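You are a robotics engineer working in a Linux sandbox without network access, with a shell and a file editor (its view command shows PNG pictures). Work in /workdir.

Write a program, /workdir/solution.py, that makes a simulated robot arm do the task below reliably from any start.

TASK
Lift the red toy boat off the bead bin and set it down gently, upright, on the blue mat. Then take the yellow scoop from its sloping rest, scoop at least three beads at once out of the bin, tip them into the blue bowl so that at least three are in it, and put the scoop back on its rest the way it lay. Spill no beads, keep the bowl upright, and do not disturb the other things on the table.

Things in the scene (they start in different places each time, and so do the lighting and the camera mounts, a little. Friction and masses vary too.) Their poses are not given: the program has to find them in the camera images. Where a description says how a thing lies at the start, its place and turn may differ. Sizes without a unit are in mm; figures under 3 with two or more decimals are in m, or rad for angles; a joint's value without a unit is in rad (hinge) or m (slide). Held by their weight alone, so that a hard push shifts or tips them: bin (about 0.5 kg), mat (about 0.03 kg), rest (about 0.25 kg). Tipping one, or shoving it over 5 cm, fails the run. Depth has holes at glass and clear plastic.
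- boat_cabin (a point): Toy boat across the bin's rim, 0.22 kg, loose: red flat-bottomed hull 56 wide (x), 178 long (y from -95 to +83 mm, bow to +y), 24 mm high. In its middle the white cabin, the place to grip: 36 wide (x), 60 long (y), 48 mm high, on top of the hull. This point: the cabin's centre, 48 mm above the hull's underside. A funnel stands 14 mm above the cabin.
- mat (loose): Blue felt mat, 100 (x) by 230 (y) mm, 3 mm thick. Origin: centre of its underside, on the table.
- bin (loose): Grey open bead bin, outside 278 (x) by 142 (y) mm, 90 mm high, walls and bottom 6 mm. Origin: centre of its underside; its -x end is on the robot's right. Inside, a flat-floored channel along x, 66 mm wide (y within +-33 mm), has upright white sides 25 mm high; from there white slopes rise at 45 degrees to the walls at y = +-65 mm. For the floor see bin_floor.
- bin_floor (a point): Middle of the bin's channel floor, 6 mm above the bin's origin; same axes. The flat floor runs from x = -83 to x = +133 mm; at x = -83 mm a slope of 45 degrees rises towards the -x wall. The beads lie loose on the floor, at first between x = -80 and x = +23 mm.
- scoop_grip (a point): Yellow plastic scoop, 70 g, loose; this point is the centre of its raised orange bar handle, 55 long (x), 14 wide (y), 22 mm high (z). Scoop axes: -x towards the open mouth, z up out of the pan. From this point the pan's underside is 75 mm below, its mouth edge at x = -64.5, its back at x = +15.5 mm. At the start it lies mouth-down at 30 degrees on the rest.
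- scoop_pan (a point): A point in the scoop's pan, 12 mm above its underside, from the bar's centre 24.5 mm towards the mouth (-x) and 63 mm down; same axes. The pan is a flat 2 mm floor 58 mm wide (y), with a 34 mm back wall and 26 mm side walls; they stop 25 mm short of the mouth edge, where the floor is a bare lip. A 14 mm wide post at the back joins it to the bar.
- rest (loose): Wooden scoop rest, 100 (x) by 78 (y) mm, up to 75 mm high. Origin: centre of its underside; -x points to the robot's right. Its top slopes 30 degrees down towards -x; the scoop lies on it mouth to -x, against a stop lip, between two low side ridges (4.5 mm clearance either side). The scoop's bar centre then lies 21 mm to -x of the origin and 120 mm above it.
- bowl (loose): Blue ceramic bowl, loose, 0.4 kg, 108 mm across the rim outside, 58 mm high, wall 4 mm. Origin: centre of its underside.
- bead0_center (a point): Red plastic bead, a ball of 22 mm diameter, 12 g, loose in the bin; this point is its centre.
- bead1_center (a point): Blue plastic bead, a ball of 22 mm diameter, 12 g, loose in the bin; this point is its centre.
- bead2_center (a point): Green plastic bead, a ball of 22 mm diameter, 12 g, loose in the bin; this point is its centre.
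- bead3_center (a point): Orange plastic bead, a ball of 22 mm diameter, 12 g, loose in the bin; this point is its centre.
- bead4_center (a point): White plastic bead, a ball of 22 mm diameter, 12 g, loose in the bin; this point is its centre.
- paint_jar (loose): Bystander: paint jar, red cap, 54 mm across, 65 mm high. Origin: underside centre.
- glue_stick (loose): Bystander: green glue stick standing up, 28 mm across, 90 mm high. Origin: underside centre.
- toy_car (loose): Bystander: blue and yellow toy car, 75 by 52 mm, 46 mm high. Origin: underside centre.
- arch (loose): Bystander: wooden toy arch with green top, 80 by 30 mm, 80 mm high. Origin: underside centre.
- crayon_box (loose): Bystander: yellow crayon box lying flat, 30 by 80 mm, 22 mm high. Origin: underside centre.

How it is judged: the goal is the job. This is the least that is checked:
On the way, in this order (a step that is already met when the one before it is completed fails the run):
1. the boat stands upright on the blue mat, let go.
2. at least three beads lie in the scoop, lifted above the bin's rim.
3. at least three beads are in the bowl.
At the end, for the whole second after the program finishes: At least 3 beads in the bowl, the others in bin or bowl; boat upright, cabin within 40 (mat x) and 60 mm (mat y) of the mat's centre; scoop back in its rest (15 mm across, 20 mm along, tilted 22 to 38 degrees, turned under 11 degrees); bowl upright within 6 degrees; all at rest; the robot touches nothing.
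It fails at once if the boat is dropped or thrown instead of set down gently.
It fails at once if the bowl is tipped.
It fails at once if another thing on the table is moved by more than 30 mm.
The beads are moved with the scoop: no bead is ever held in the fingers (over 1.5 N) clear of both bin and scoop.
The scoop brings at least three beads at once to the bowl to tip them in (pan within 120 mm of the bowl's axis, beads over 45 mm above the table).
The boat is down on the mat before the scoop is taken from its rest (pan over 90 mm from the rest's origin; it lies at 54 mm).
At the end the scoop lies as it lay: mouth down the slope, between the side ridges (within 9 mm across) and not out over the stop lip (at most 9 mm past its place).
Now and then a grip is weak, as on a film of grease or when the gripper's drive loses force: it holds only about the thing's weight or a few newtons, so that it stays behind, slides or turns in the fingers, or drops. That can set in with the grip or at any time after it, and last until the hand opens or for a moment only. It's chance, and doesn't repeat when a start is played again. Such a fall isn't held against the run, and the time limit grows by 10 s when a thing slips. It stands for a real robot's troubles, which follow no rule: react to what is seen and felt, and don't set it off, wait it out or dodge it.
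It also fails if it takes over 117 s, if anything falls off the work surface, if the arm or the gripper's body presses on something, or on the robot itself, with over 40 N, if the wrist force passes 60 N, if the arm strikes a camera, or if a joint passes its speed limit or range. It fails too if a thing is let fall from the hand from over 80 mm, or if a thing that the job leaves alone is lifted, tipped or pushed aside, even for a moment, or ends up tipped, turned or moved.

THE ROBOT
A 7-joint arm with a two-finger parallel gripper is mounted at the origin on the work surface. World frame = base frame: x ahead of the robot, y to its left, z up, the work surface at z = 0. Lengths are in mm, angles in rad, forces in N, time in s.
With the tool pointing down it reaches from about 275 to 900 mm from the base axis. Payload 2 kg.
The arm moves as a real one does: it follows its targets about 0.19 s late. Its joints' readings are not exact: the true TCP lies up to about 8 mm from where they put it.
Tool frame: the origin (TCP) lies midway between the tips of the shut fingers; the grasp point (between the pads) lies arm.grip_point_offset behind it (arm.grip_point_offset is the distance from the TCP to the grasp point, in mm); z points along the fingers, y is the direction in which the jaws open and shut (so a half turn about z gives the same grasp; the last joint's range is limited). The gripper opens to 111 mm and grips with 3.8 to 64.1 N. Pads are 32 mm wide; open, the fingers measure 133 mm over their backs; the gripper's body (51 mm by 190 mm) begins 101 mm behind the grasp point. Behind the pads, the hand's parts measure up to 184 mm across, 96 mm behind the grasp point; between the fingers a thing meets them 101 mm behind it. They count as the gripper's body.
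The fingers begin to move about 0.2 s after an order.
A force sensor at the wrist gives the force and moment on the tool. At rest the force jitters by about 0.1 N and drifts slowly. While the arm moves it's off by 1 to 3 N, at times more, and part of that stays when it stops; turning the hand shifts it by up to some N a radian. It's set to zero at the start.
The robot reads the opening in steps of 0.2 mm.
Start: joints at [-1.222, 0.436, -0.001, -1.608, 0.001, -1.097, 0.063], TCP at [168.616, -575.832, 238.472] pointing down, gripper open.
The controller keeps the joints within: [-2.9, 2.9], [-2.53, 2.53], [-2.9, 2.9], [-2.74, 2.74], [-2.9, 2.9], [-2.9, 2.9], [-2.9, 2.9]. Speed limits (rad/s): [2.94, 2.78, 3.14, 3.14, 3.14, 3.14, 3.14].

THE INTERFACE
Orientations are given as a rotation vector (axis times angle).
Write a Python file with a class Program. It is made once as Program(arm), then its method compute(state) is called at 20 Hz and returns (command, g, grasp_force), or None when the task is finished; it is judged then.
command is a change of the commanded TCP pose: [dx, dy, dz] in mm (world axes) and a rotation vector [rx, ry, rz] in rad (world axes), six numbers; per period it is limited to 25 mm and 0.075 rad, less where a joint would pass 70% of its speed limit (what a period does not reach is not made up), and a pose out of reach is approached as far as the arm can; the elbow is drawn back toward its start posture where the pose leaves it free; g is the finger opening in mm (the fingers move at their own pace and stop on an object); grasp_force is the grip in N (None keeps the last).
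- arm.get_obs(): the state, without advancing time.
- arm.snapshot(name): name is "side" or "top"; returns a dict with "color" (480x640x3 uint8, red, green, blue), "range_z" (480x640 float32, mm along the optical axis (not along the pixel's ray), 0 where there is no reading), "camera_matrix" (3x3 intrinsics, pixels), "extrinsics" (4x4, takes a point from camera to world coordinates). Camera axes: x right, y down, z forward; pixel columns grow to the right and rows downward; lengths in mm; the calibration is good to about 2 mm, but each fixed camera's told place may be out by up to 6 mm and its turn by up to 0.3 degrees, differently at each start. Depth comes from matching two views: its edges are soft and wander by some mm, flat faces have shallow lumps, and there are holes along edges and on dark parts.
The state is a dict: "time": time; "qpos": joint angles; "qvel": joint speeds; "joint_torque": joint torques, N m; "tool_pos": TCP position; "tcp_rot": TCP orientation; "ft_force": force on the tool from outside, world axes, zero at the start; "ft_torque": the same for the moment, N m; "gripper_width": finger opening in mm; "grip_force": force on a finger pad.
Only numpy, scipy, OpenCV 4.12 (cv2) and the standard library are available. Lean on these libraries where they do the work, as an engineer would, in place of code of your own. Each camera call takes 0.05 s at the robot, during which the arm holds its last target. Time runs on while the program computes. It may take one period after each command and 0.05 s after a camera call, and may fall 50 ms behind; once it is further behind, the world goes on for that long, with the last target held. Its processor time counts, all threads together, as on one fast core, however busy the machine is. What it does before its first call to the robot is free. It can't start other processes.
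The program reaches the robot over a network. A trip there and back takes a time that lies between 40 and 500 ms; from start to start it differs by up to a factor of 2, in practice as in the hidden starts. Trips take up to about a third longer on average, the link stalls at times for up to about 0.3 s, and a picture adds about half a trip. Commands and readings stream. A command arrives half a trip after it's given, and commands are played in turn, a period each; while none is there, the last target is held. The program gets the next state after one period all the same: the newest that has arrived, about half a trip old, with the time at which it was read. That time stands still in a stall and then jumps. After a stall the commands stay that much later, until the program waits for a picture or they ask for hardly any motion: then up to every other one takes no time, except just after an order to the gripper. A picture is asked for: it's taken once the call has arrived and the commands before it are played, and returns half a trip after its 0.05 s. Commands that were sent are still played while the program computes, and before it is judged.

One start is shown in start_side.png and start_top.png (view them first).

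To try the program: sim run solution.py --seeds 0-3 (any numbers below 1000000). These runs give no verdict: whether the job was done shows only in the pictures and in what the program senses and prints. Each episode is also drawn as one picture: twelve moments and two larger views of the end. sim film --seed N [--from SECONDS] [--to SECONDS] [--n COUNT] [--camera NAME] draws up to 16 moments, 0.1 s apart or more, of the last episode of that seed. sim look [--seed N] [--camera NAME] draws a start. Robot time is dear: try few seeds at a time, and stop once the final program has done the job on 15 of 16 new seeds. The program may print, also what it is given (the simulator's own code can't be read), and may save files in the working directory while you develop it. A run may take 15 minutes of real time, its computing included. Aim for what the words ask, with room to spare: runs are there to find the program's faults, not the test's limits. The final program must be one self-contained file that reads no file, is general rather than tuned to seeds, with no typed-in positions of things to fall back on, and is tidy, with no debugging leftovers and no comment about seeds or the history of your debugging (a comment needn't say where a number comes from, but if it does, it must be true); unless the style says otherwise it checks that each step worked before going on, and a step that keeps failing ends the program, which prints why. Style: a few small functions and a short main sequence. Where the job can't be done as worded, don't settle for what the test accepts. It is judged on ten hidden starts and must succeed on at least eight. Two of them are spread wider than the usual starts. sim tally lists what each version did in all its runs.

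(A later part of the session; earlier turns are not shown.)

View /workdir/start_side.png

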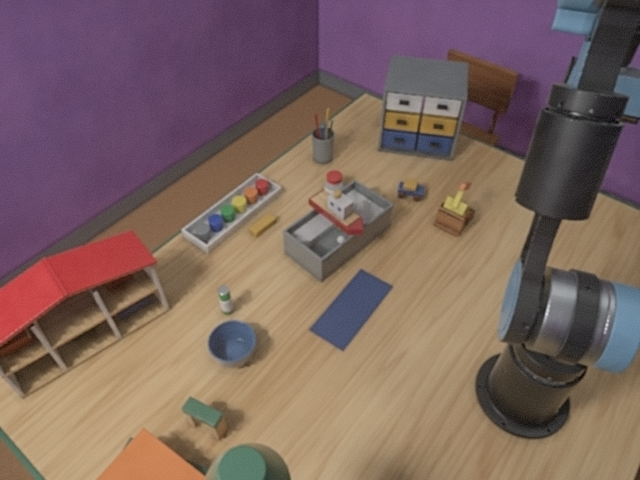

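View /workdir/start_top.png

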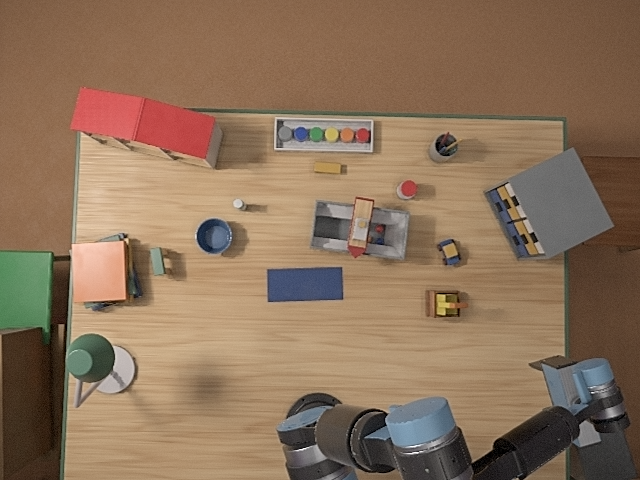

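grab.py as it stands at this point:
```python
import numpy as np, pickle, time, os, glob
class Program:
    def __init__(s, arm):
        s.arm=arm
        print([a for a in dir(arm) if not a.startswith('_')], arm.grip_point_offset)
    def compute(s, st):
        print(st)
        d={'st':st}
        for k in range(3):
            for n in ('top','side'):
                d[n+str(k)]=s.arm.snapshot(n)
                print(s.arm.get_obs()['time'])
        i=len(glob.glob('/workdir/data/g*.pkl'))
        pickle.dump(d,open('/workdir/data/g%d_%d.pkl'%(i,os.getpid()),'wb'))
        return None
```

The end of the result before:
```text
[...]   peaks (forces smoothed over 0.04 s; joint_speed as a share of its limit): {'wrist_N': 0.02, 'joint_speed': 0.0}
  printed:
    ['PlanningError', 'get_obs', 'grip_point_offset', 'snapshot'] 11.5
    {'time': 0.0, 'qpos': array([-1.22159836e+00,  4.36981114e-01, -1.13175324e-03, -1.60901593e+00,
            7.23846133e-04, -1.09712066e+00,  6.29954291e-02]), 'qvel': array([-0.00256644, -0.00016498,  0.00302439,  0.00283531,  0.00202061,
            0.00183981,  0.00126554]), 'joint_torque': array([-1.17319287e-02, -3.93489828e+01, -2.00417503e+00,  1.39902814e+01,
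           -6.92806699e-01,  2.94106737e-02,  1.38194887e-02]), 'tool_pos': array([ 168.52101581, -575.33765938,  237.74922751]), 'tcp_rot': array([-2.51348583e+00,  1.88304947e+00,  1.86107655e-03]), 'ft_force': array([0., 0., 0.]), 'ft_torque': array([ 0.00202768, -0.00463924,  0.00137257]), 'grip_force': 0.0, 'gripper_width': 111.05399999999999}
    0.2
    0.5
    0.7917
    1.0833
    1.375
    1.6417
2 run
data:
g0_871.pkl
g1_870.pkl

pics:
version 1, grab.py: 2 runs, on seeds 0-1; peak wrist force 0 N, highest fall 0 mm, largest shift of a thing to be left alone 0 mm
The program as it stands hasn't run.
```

```bash
cd /workdir; cat > v.py <<'E'
import pickle,glob,numpy as np,cv2
np.set_printoptions(precision=3,suppress=True)
for f in sorted(glob.glob('data/g*.pkl')):
    d=pickle.load(open(f,'rb'))
    for n in('top0','side0'):
        print(n,d[n].keys(),d[n]['camera_matrix'],d[n]['extrinsics'])
def cloud(s):
    K=s['camera_matrix'];T=s['extrinsics'];z=s['range_z']
    v,u=np.mgrid[:480,:640]
    P=np.stack([(u-K[0,2])/K[0,0]*z,(v-K[1,2])/K[1,1]*z,z],-1)@T[:3,:3].T+T[:3,3]
    P[z==0]=np.nan
    return P
ims=[]
for n,(x0,y0) in(('top0',(180,140)),('side0',(190,150))):
    s=d[n];P=cloud(s)
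    c=cv2.resize(s['color'][y0:y0+220,x0:x0+320,::-1],None,fx=3,fy=3,interpolation=cv2.INTER_CUBIC)
    h=P[y0:y0+220,x0:x0+320,2]
    hc=cv2.applyColorMap(np.clip(np.nan_to_num((h+10)/180*255),0,255).astype(np.uint8),cv2.COLORMAP_TURBO);hc[np.isnan(h)]=0
    ims.append(np.hstack([c,cv2.resize(hc,None,fx=3,fy=3,interpolation=cv2.INTER_NEAREST)]))
    P1=cloud(d[n[:-1]+'1'])
    print(np.nanstd((P1-P)[320:380,200:400,2]),np.nanstd(P[320:380,200:400,2]),np.nanmean(P[320:380,200:400,2]))
cv2.imwrite('v.png',np.vstack(ims))
E
python3 v.py; for s in 2 3 4 5; do sim look --seed $s; done; ls pics
```

View /workdir/v.png

```text
top0 dict_keys(['color', 'range_z', 'camera_matrix', 'extrinsics']) [[570.086   0.    323.884]
 [  0.    570.086 236.712]
 [  0.      0.      1.   ]] [[  -0.007   -0.996    0.087  438.691]
 [  -1.       0.007   -0.002   -5.949]
 [   0.001   -0.087   -0.996 1720.492]
 [   0.       0.       0.       1.   ]]
side0 dict_keys(['color', 'range_z', 'camera_matrix', 'extrinsics']) [[521.302   0.    320.913]
 [  0.    521.302 238.302]
 [  0.      0.      1.   ]] [[  -0.779   -0.467    0.418   40.083]
 [  -0.627    0.567   -0.534  680.614]
 [   0.012   -0.678   -0.735 1047.856]
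 [   0.       0.       0.       1.   ]]
top0 dict_keys(['color', 'range_z', 'camera_matrix', 'extrinsics']) [[570.086   0.    323.884]
 [  0.    570.086 236.712]
 [  0.      0.      1.   ]] [[  -0.02    -0.995    0.093  421.185]
 [  -1.       0.02     0.002    4.624]
 [  -0.004   -0.093   -0.996 1741.552]
 [   0.       0.       0.       1.   ]]
side0 dict_keys(['color', 'range_z', 'camera_matrix', 'extrinsics']) [[521.302   0.    320.913]
 [  0.    521.302 238.302]
 [  0.      0.      1.   ]] [[  -0.799   -0.436    0.413   39.65 ]
 [  -0.6      0.597   -0.532  694.943]
 [  -0.015   -0.674   -0.739 1062.275]
 [   0.       0.       0.       1.   ]]
6.524517195509799 5.170939591797979 -1.4809168799769012
3.5042644712163264 9.215673665448868 1.81607072547543
picture: /workdir/pics/look_1.png
picture: /workdir/pics/look_2.png
picture: /workdir/pics/look_3.png
picture: /workdir/pics/look_4.png
look_1.png
look_2.png
look_3.png
look_4.png
```

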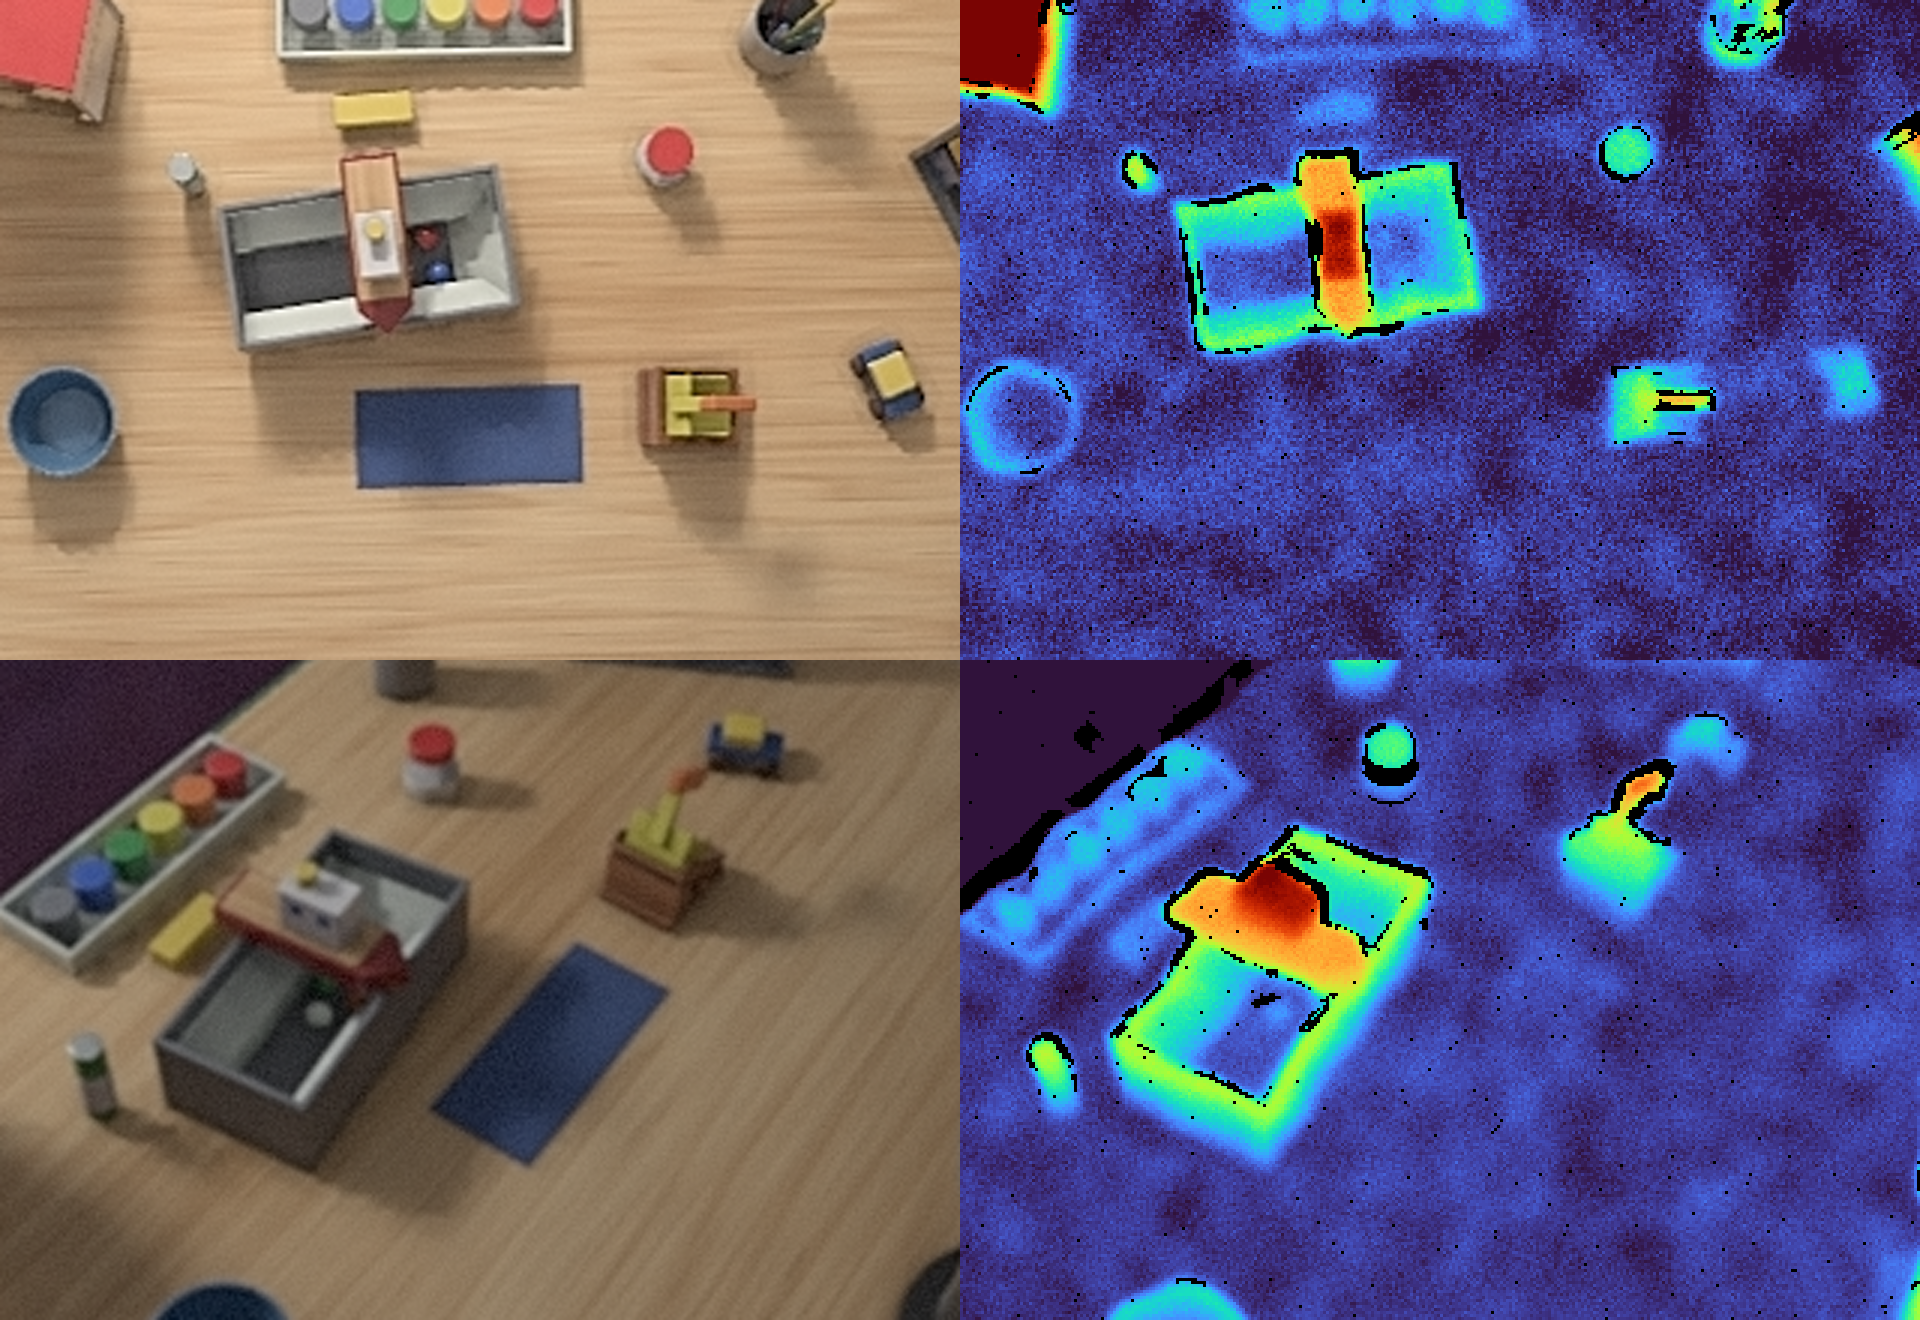

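```bash
cd /workdir; cat > grab.py <<'E'
import numpy as np, pickle, time, os, glob
class Program:
    def __init__(s, arm):
        s.arm=arm
    def compute(s, st):
        d={'st':st}
        for k in range(2):
            for n in ('top','side'):
                d[n+str(k)]=s.arm.snapshot(n)
        print(s.arm.get_obs()['time'], os.getpid())
        pickle.dump(d,open('/workdir/data/g_%d.pkl'%(os.getpid()),'wb'))
        return None
E
sim run grab.py --seeds 2-15 | grep -v -e peaks -e printed; ls data pics; python3 - <<'E'
import pickle,glob,numpy as np,cv2
fs=sorted(glob.glob('/workdir/data/g*.pkl'))
ims=[cv2.resize(pickle.load(open(f,'rb'))['top0']['color'][110:370,130:530,::-1],None,fx=1.2,fy=1.2) for f in fs]
cv2.imwrite('/workdir/v.png',np.vstack([np.hstack(ims[i:i+4]) for i in range(0,16,4)]))
E
```

View /workdir/v.png

View /workdir/pics/look_1.png

```text
seed 2: ran (2.48 s)
    1.1083 1698
seed 3: ran (2.67 s)
    1.2583 1701
seed 4: ran (3.18 s)
    1.7083 1702
seed 5: ran (3.21 s)
    1.7667 1704
seed 6: ran (3.11 s)
    1.7 2452
seed 7: ran (3.28 s)
    1.8333 2455
seed 8: ran (3.17 s)
    1.7417 2458
seed 9: ran (2.98 s)
    1.5583 2461
seed 10: ran (2.95 s)
    1.525 3204
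seed 11: ran (3.04 s)
    1.5583 3207
seed 12: ran (2.85 s)
    1.45 3209
seed 13: ran (2.67 s)
    1.2833 3213
seed 14: ran (2.71 s)
    1.2917 3956
seed 15: ran (2.73 s)
    1.325 3959
14 run
data:
g0_871.pkl
g1_870.pkl
g_1698.pkl
g_1701.pkl
g_1702.pkl
g_1704.pkl
g_2452.pkl
g_2455.pkl
g_2458.pkl
g_2461.pkl
g_3204.pkl
g_3207.pkl
g_3209.pkl
g_3213.pkl
g_3956.pkl
g_3959.pkl

pics:
look_1.png
look_2.png
look_3.png
look_4.png
```

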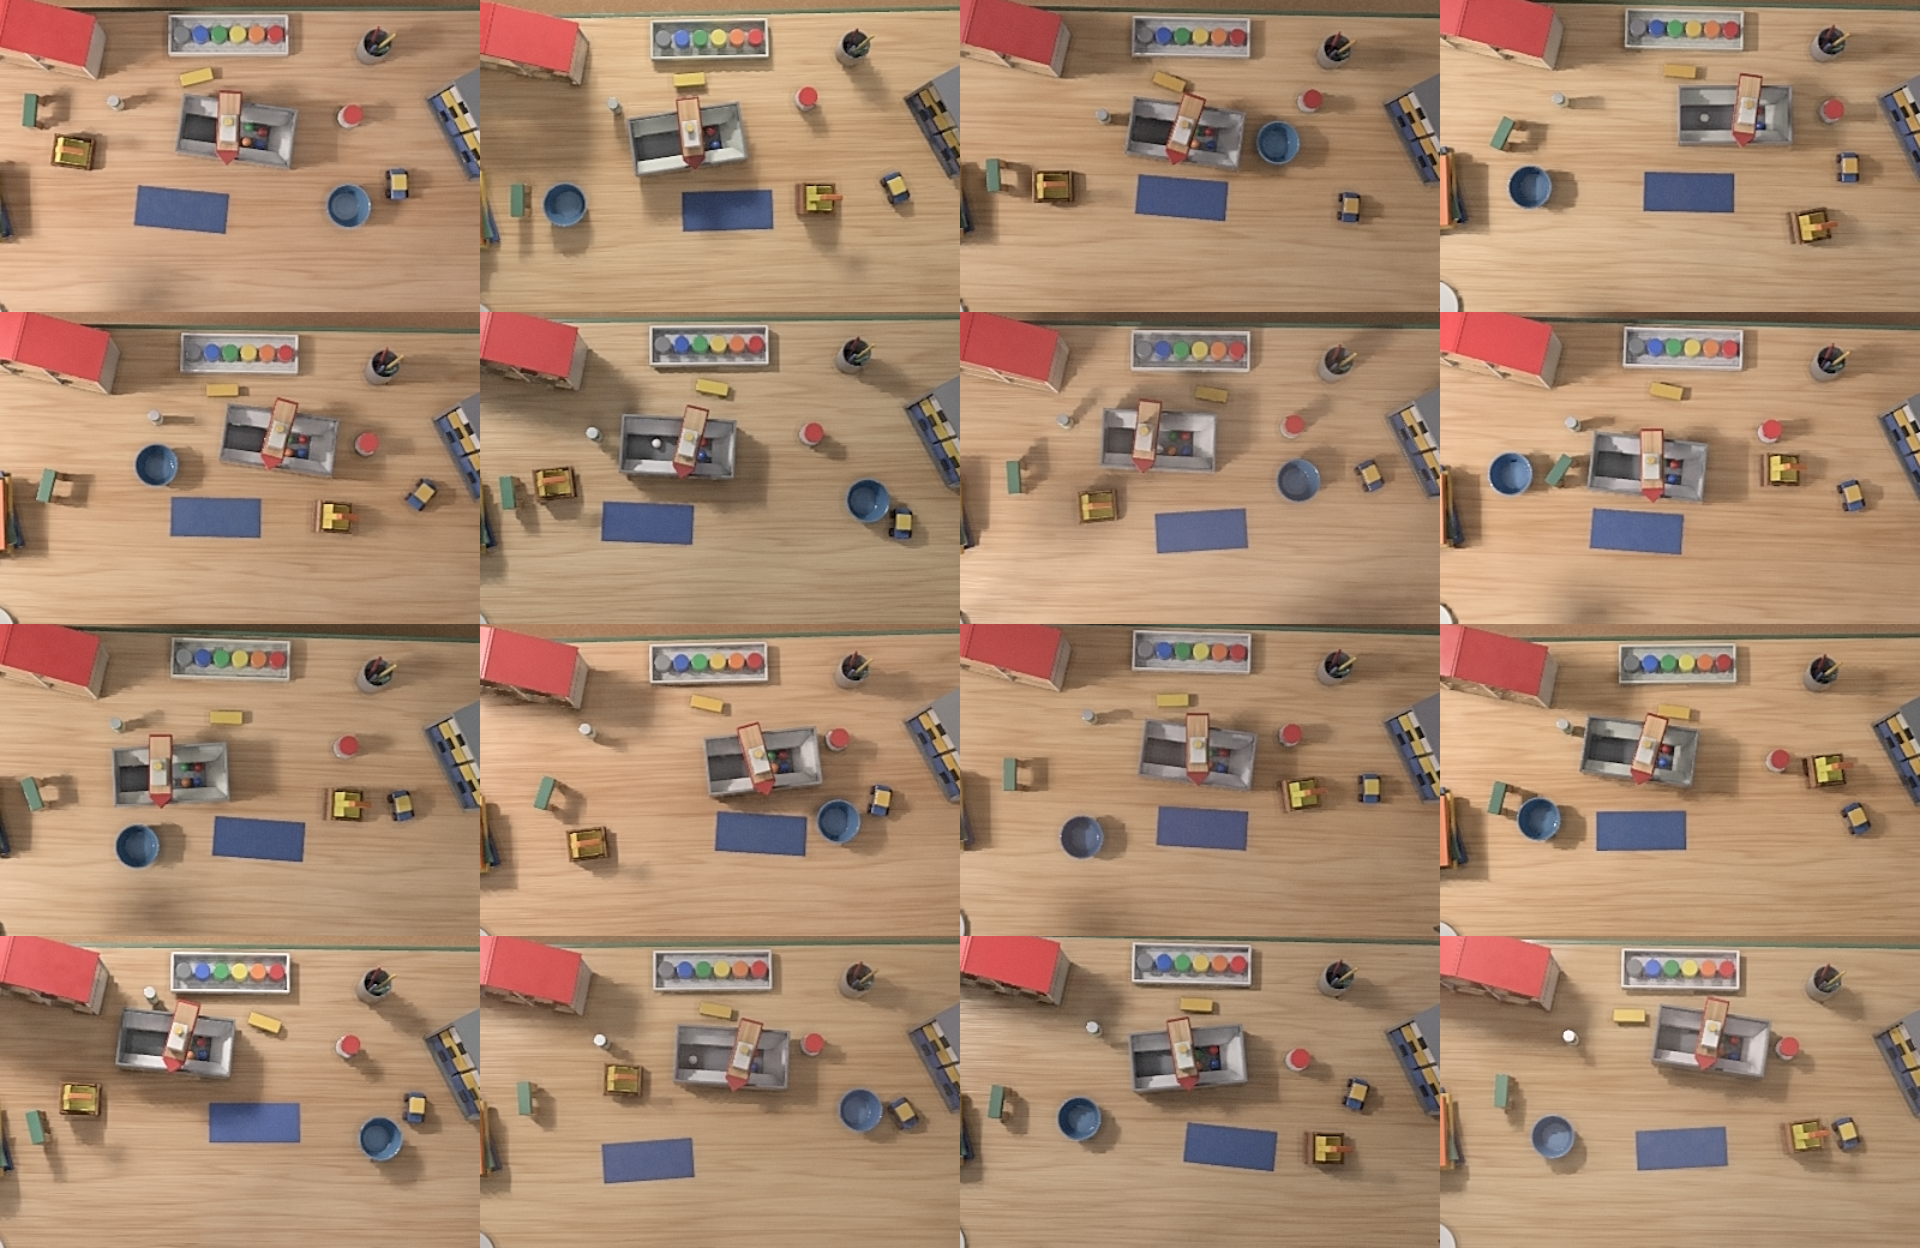

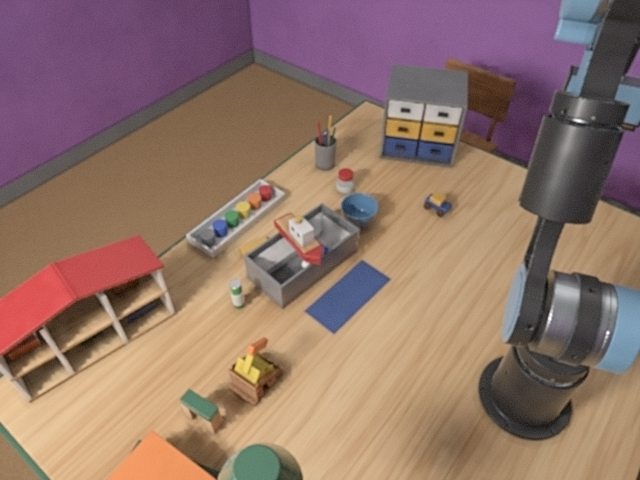

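```bash
cd /workdir; cat > u.py <<'E'
import pickle,glob,numpy as np,cv2
np.set_printoptions(precision=2,suppress=True,linewidth=160)
fs=sorted(glob.glob('/workdir/data/g*.pkl'))
D=[pickle.load(open(f,'rb')) for f in fs]
def cloud(s):
    K=s['camera_matrix'];T=s['extrinsics'];z=s['range_z']
    v,u=np.mgrid[:480,:640]
    P=np.stack([(u-K[0,2])/K[0,0]*z,(v-K[1,2])/K[1,1]*z,z],-1)@T[:3,:3].T+T[:3,3]
    P[z==0]=np.nan
    return P
def proj(s,P):
    T=s['extrinsics'];q=(np.asarray(P)-T[:3,3])@T[:3,:3]@s['camera_matrix'].T
    return q[...,:2]/q[...,2:]
def crop(s,P,r=32,k=6,img=None):
    u,v=proj(s,P)
    c=cv2.getRectSubPix(s['color'][...,::-1].copy() if img is None else img,(2*r,2*r),(round(u)-.5,round(v)-.5))
    return cv2.resize(c,None,fx=k,fy=k,interpolation=cv2.INTER_CUBIC)
def grid(ims,n):
    ims=list(ims)
    while len(ims)%n: ims.append(ims[0]*0)
    return np.vstack([np.hstack(ims[i:i+n]) for i in range(0,len(ims),n)])
E
python3 - <<'E'
from u import *
ims=[]
for d in D[:10]:
    s=d['top0'];P=cloud(s);h=cv2.cvtColor(s['color'],cv2.COLOR_RGB2HSV)
    m=(h[...,0]>20)&(h[...,0]<35)&(h[...,1]>130)&(P[...,2]>45)&(P[...,2]<110)&(P[...,0]<650)&(P[...,0]>250)&(abs(P[...,1])<500)
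    c=np.median(P[m],0);print(c)
    ims+= [crop(d['top0'],c),crop(d['side0'],c)]
cv2.imwrite('v.png',grid(ims,5))
# table plane
for d in D:
  for n in('top0','side0'):
    P=cloud(d[n]).reshape(-1,3);P=P[(abs(P[:,2])<25)&(P[:,0]>100)&(P[:,0]<850)&(abs(P[:,1])<600)]
    for it in range(4):
        A=np.c_[P[:,:2]-[500,0],np.ones(len(P))];c=np.linalg.lstsq(A,P[:,2])[0];r=P[:,2]-A@c;P=P[abs(r)<2.5*r.std()]
    print(n,np.degrees(c[:2]),c[2].round(2),r.std().round(2),end='   ')
  print()
E
```

View /workdir/v.png

```text
[579.17 393.68  55.21]
[ 471.77 -241.41   64.51]
[480.7  356.37  52.57]
[ 384.6  -311.59   81.03]
[ 452.48 -223.72   72.57]
[517.34 401.17  51.76]
[464.   220.67  56.89]
[ 568.29 -248.41   68.96]
[ 517.74 -296.25   58.99]
[nan nan nan]
numpy/_core/fromnumeric.py:3860: RuntimeWarning: Mean of empty slice.
  return _methods._mean(a, axis=axis, dtype=dtype,
numpy/_core/_methods.py:136: RuntimeWarning: invalid value encountered in divide
  ret = um.true_divide(
Traceback (most recent call last):
  File "<stdin>", line 7, in <module>
  File "/workdir/u.py", line 16, in crop
    c=cv2.getRectSubPix(s['color'][...,::-1].copy() if img is None else img,(2*r,2*r),(round(u)-.5,round(v)-.5))
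                                                                                       ~~~~~^^^
ValueError: cannot convert float NaN to integer
```

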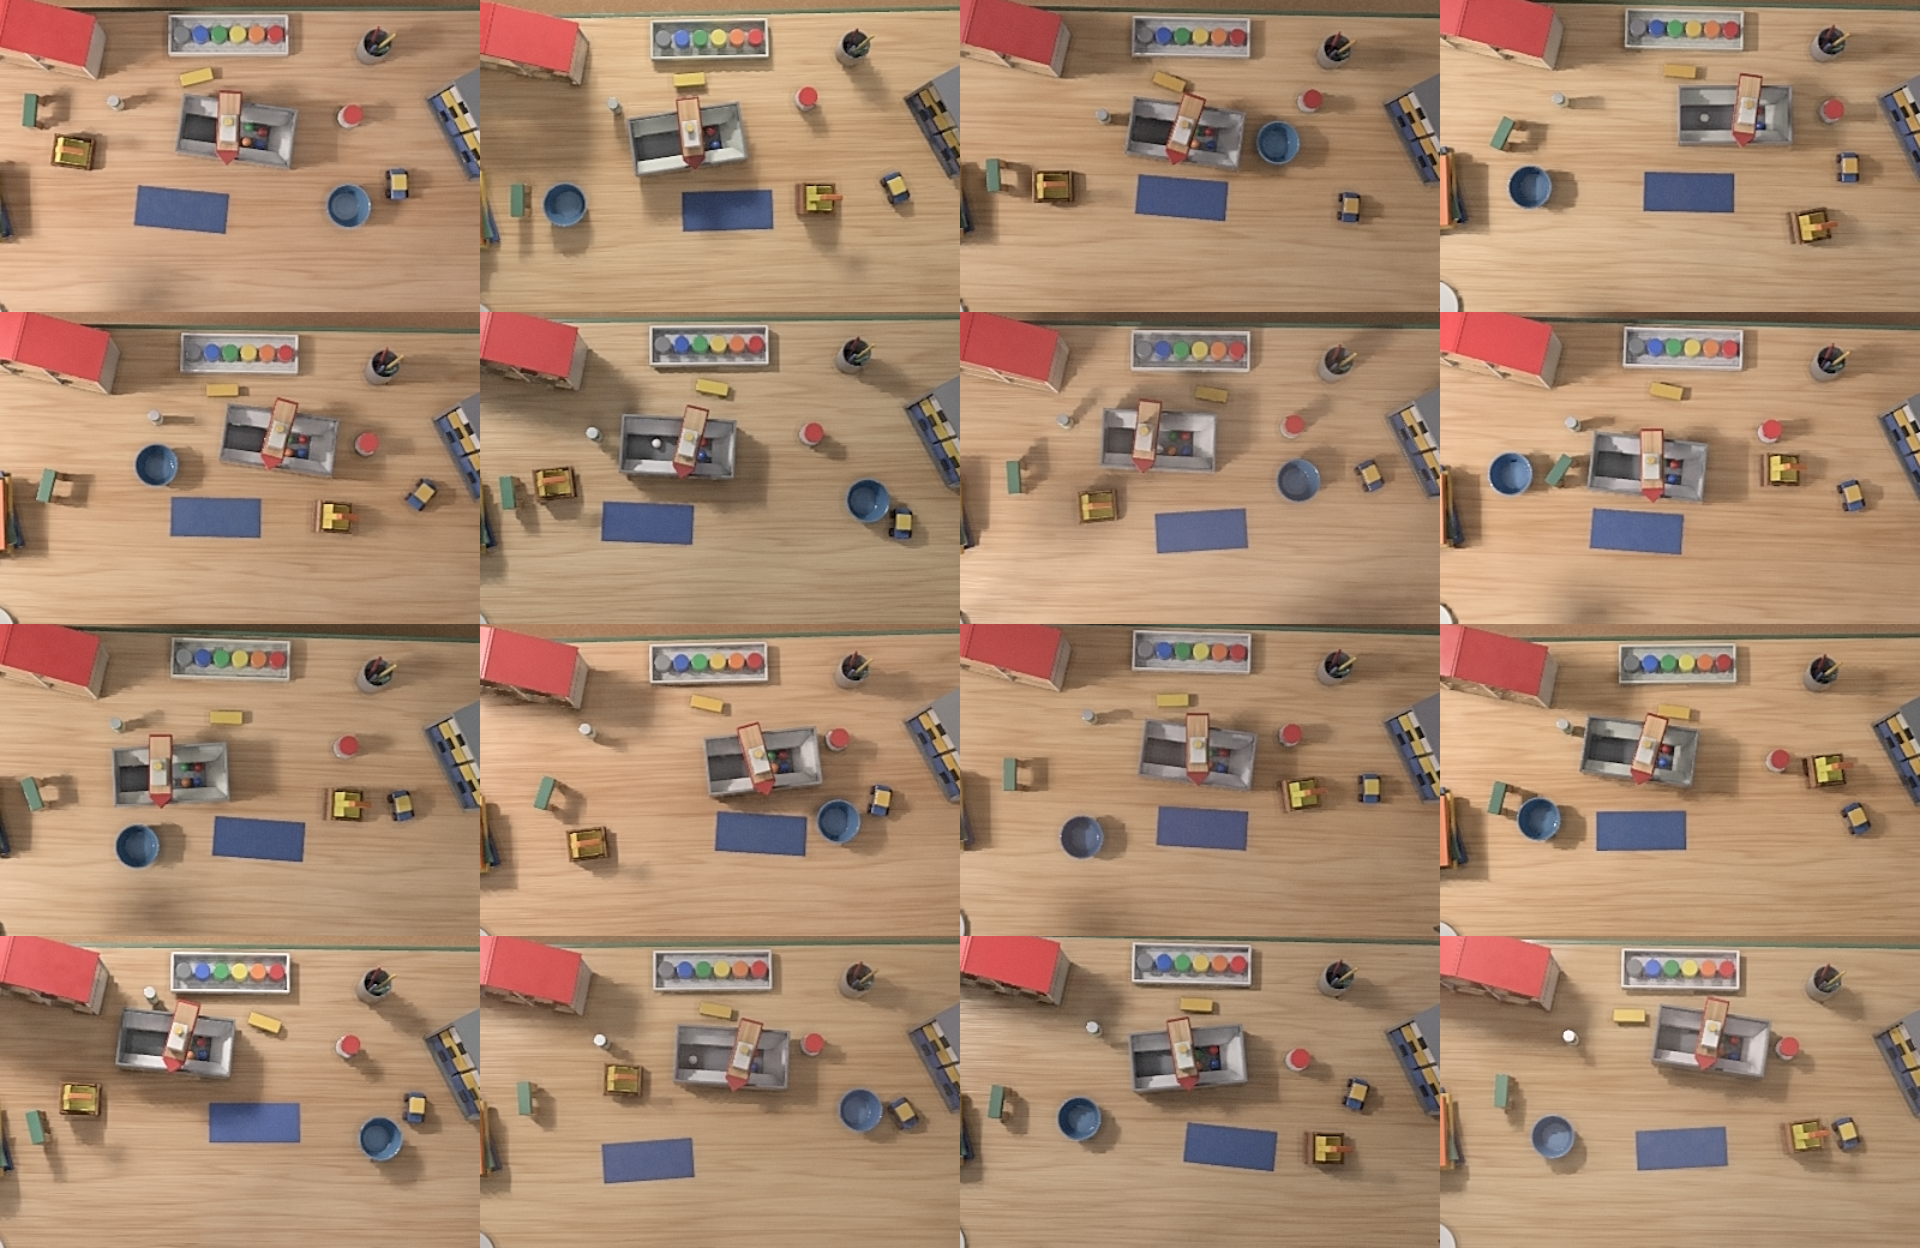

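```bash
cd /workdir; python3 - <<'E'
from u import *
ims=[]
for d in D[:10]:
    s=d['top0'];P=cloud(s);h=cv2.cvtColor(s['color'],cv2.COLOR_RGB2HSV)
    m=(h[...,0]>17)&(h[...,0]<35)&(h[...,1]>110)&(P[...,2]>45)&(P[...,2]<110)&(P[...,0]<650)&(P[...,0]>250)&(abs(P[...,1])<500)
    c=np.median(P[m],0);print(c)
    ims+= [crop(d['top0'],c),crop(d['side0'],c)]
cv2.imwrite('v.png',grid(ims,5))
# table plane
for d in D:
  for n in('top0','side0'):
    P=cloud(d[n]).reshape(-1,3);P=P[(abs(P[:,2])<25)&(P[:,0]>100)&(P[:,0]<850)&(abs(P[:,1])<600)]
    for it in range(4):
        A=np.c_[P[:,:2]-[500,0],np.ones(len(P))];c=np.linalg.lstsq(A,P[:,2])[0];r=P[:,2]-A@c;P=P[abs(r)<2.5*r.std()]
    print(n,np.degrees(c[:2]),c[2].round(2),r.std().round(2),end='   ')
  print()
E
```

View /workdir/v.png

```text
[580.68 393.1   59.19]
[ 468.5  -234.69   62.51]
[493.   357.57  62.7 ]
[ 389.83 -317.8    70.7 ]
[ 458.23 -224.57   67.74]
[522.73 407.67  63.45]
[486.65 223.71  59.27]
[ 572.61 -241.41   68.56]
[ 517.74 -285.35   66.97]
[427.46 335.21  63.61]
top0 [0.08 0.02] -0.11 5.33   side0 [-0.17  0.13] -5.89 3.18   
top0 [0.05 0.32] -0.83 5.38   side0 [ 0.02 -0.05] 0.17 3.27   
top0 [0.35 0.05] -6.51 5.42   side0 [0.33 0.16] 2.93 3.19   
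top0 [ 0.13 -0.16] -2.94 5.63   side0 [ 0.11 -0.33] 4.12 3.13   
top0 [-0.07  0.03] -0.91 5.37   side0 [-0.02  0.15] -7.18 3.19   
top0 [-0.    0.03] -9.58 5.4   side0 [0.2  0.19] 2.75 3.25   
top0 [ 0.14 -0.25] 2.68 5.38   side0 [ 0.31 -0.05] 6.84 3.15   
top0 [ 0.25 -0.04] 2.56 5.22   side0 [0.14 0.03] 0.58 3.23   
top0 [0.09 0.06] 5.13 5.45   side0 [-0.05 -0.1 ] 2.19 3.27   
top0 [ 0.13 -0.05] -2.47 5.47   side0 [-0.    0.21] -9.98 3.13   
top0 [0.03 0.22] 9.84 5.3   side0 [-0.1  0.2] -8.52 3.34   
top0 [-0.03  0.02] 4.23 5.53   side0 [0.1  0.12] -0.07 3.33   
top0 [0.16 0.11] -0.43 5.46   side0 [ 0.06 -0.07] 6.81 3.2   
top0 [0.21 0.01] 2.09 5.47   side0 [-0.2   0.03] -1.55 3.22   
top0 [ 0.11 -0.07] 5.73 5.42   side0 [ 0.19 -0.11] -3.88 3.11   
top0 [0.05 0.14] 5.14 5.44   side0 [-0.04  0.  ] -5.1 3.29
```

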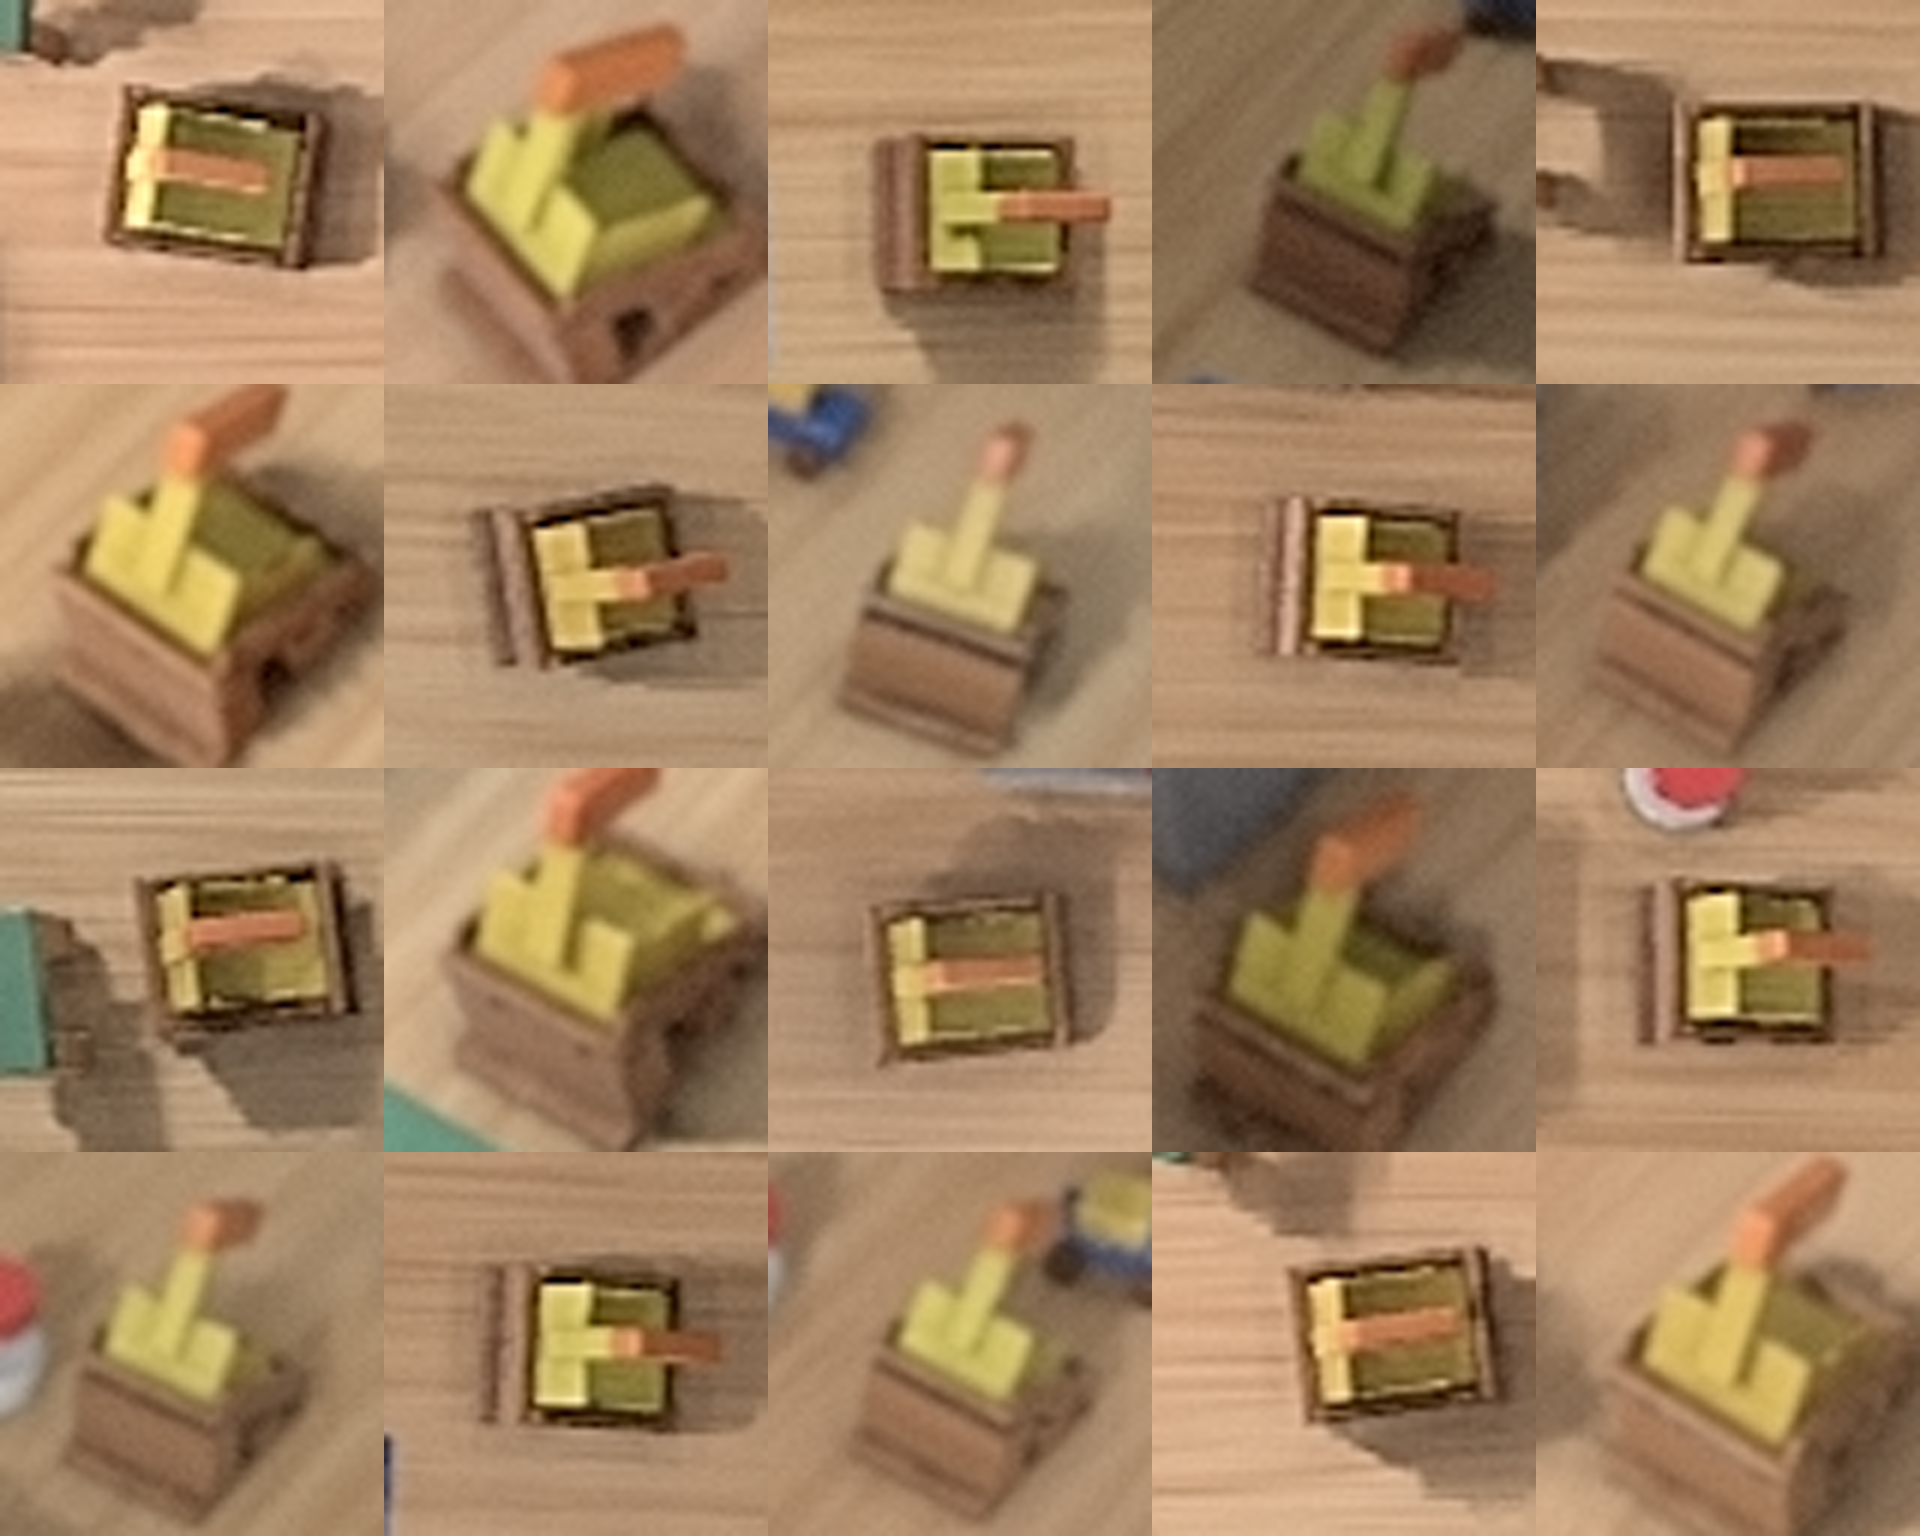

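```bash
cd /workdir; cat >> u.py <<'E'
def chroma(s):
    P=cloud(s);L=np.log(s['color'].astype(np.float32)+8)
    t=(abs(P[...,2])<15)&(P[...,0]>150)&(P[...,0]<800)&(abs(P[...,1])<500)
    med=np.median(L[t],0);L=L-med
    return np.stack([L[...,0]-L[...,1],L[...,2]-L[...,1],L[...,1]],-1),med
E
python3 - <<'E'
from u import *
ims=[]
for i in (1,3,5,6):
  for n,(x0,y0) in(('top0',(180,160)),('side0',(190,170))):
    s=D[i][n];C,med=chroma(s);print(i,n,med-med[1],np.exp(med[1]))
    row=[s['color'][y0:y0+200,x0:x0+320,::-1]]
    for k in (0,1):
        row.append(cv2.applyColorMap(np.clip(128+C[y0:y0+200,x0:x0+320,k]*200,0,255).astype(np.uint8),cv2.COLORMAP_TURBO))
    ims.append(np.hstack(row))
cv2.imwrite('v.png',grid(ims,2)); 
cv2.imwrite('v2.png',cv2.resize(grid(ims[:2]+ims[4:6],1),None,fx=2,fy=2,interpolation=0)); 
E
```

View /workdir/v2.png

```text
1 top0 [ 0.18  0.   -0.25] 162.99997
1 side0 [ 0.17  0.   -0.24] 115.99999
3 top0 [ 0.18  0.   -0.23] 165.99997
3 side0 [ 0.16  0.   -0.22] 171.99997
5 top0 [ 0.16  0.   -0.21] 150.99995
5 side0 [ 0.15  0.   -0.2 ] 173.00002
6 top0 [ 0.19  0.   -0.2 ] 160.99998
6 side0 [ 0.19  0.   -0.22] 125.99999
```

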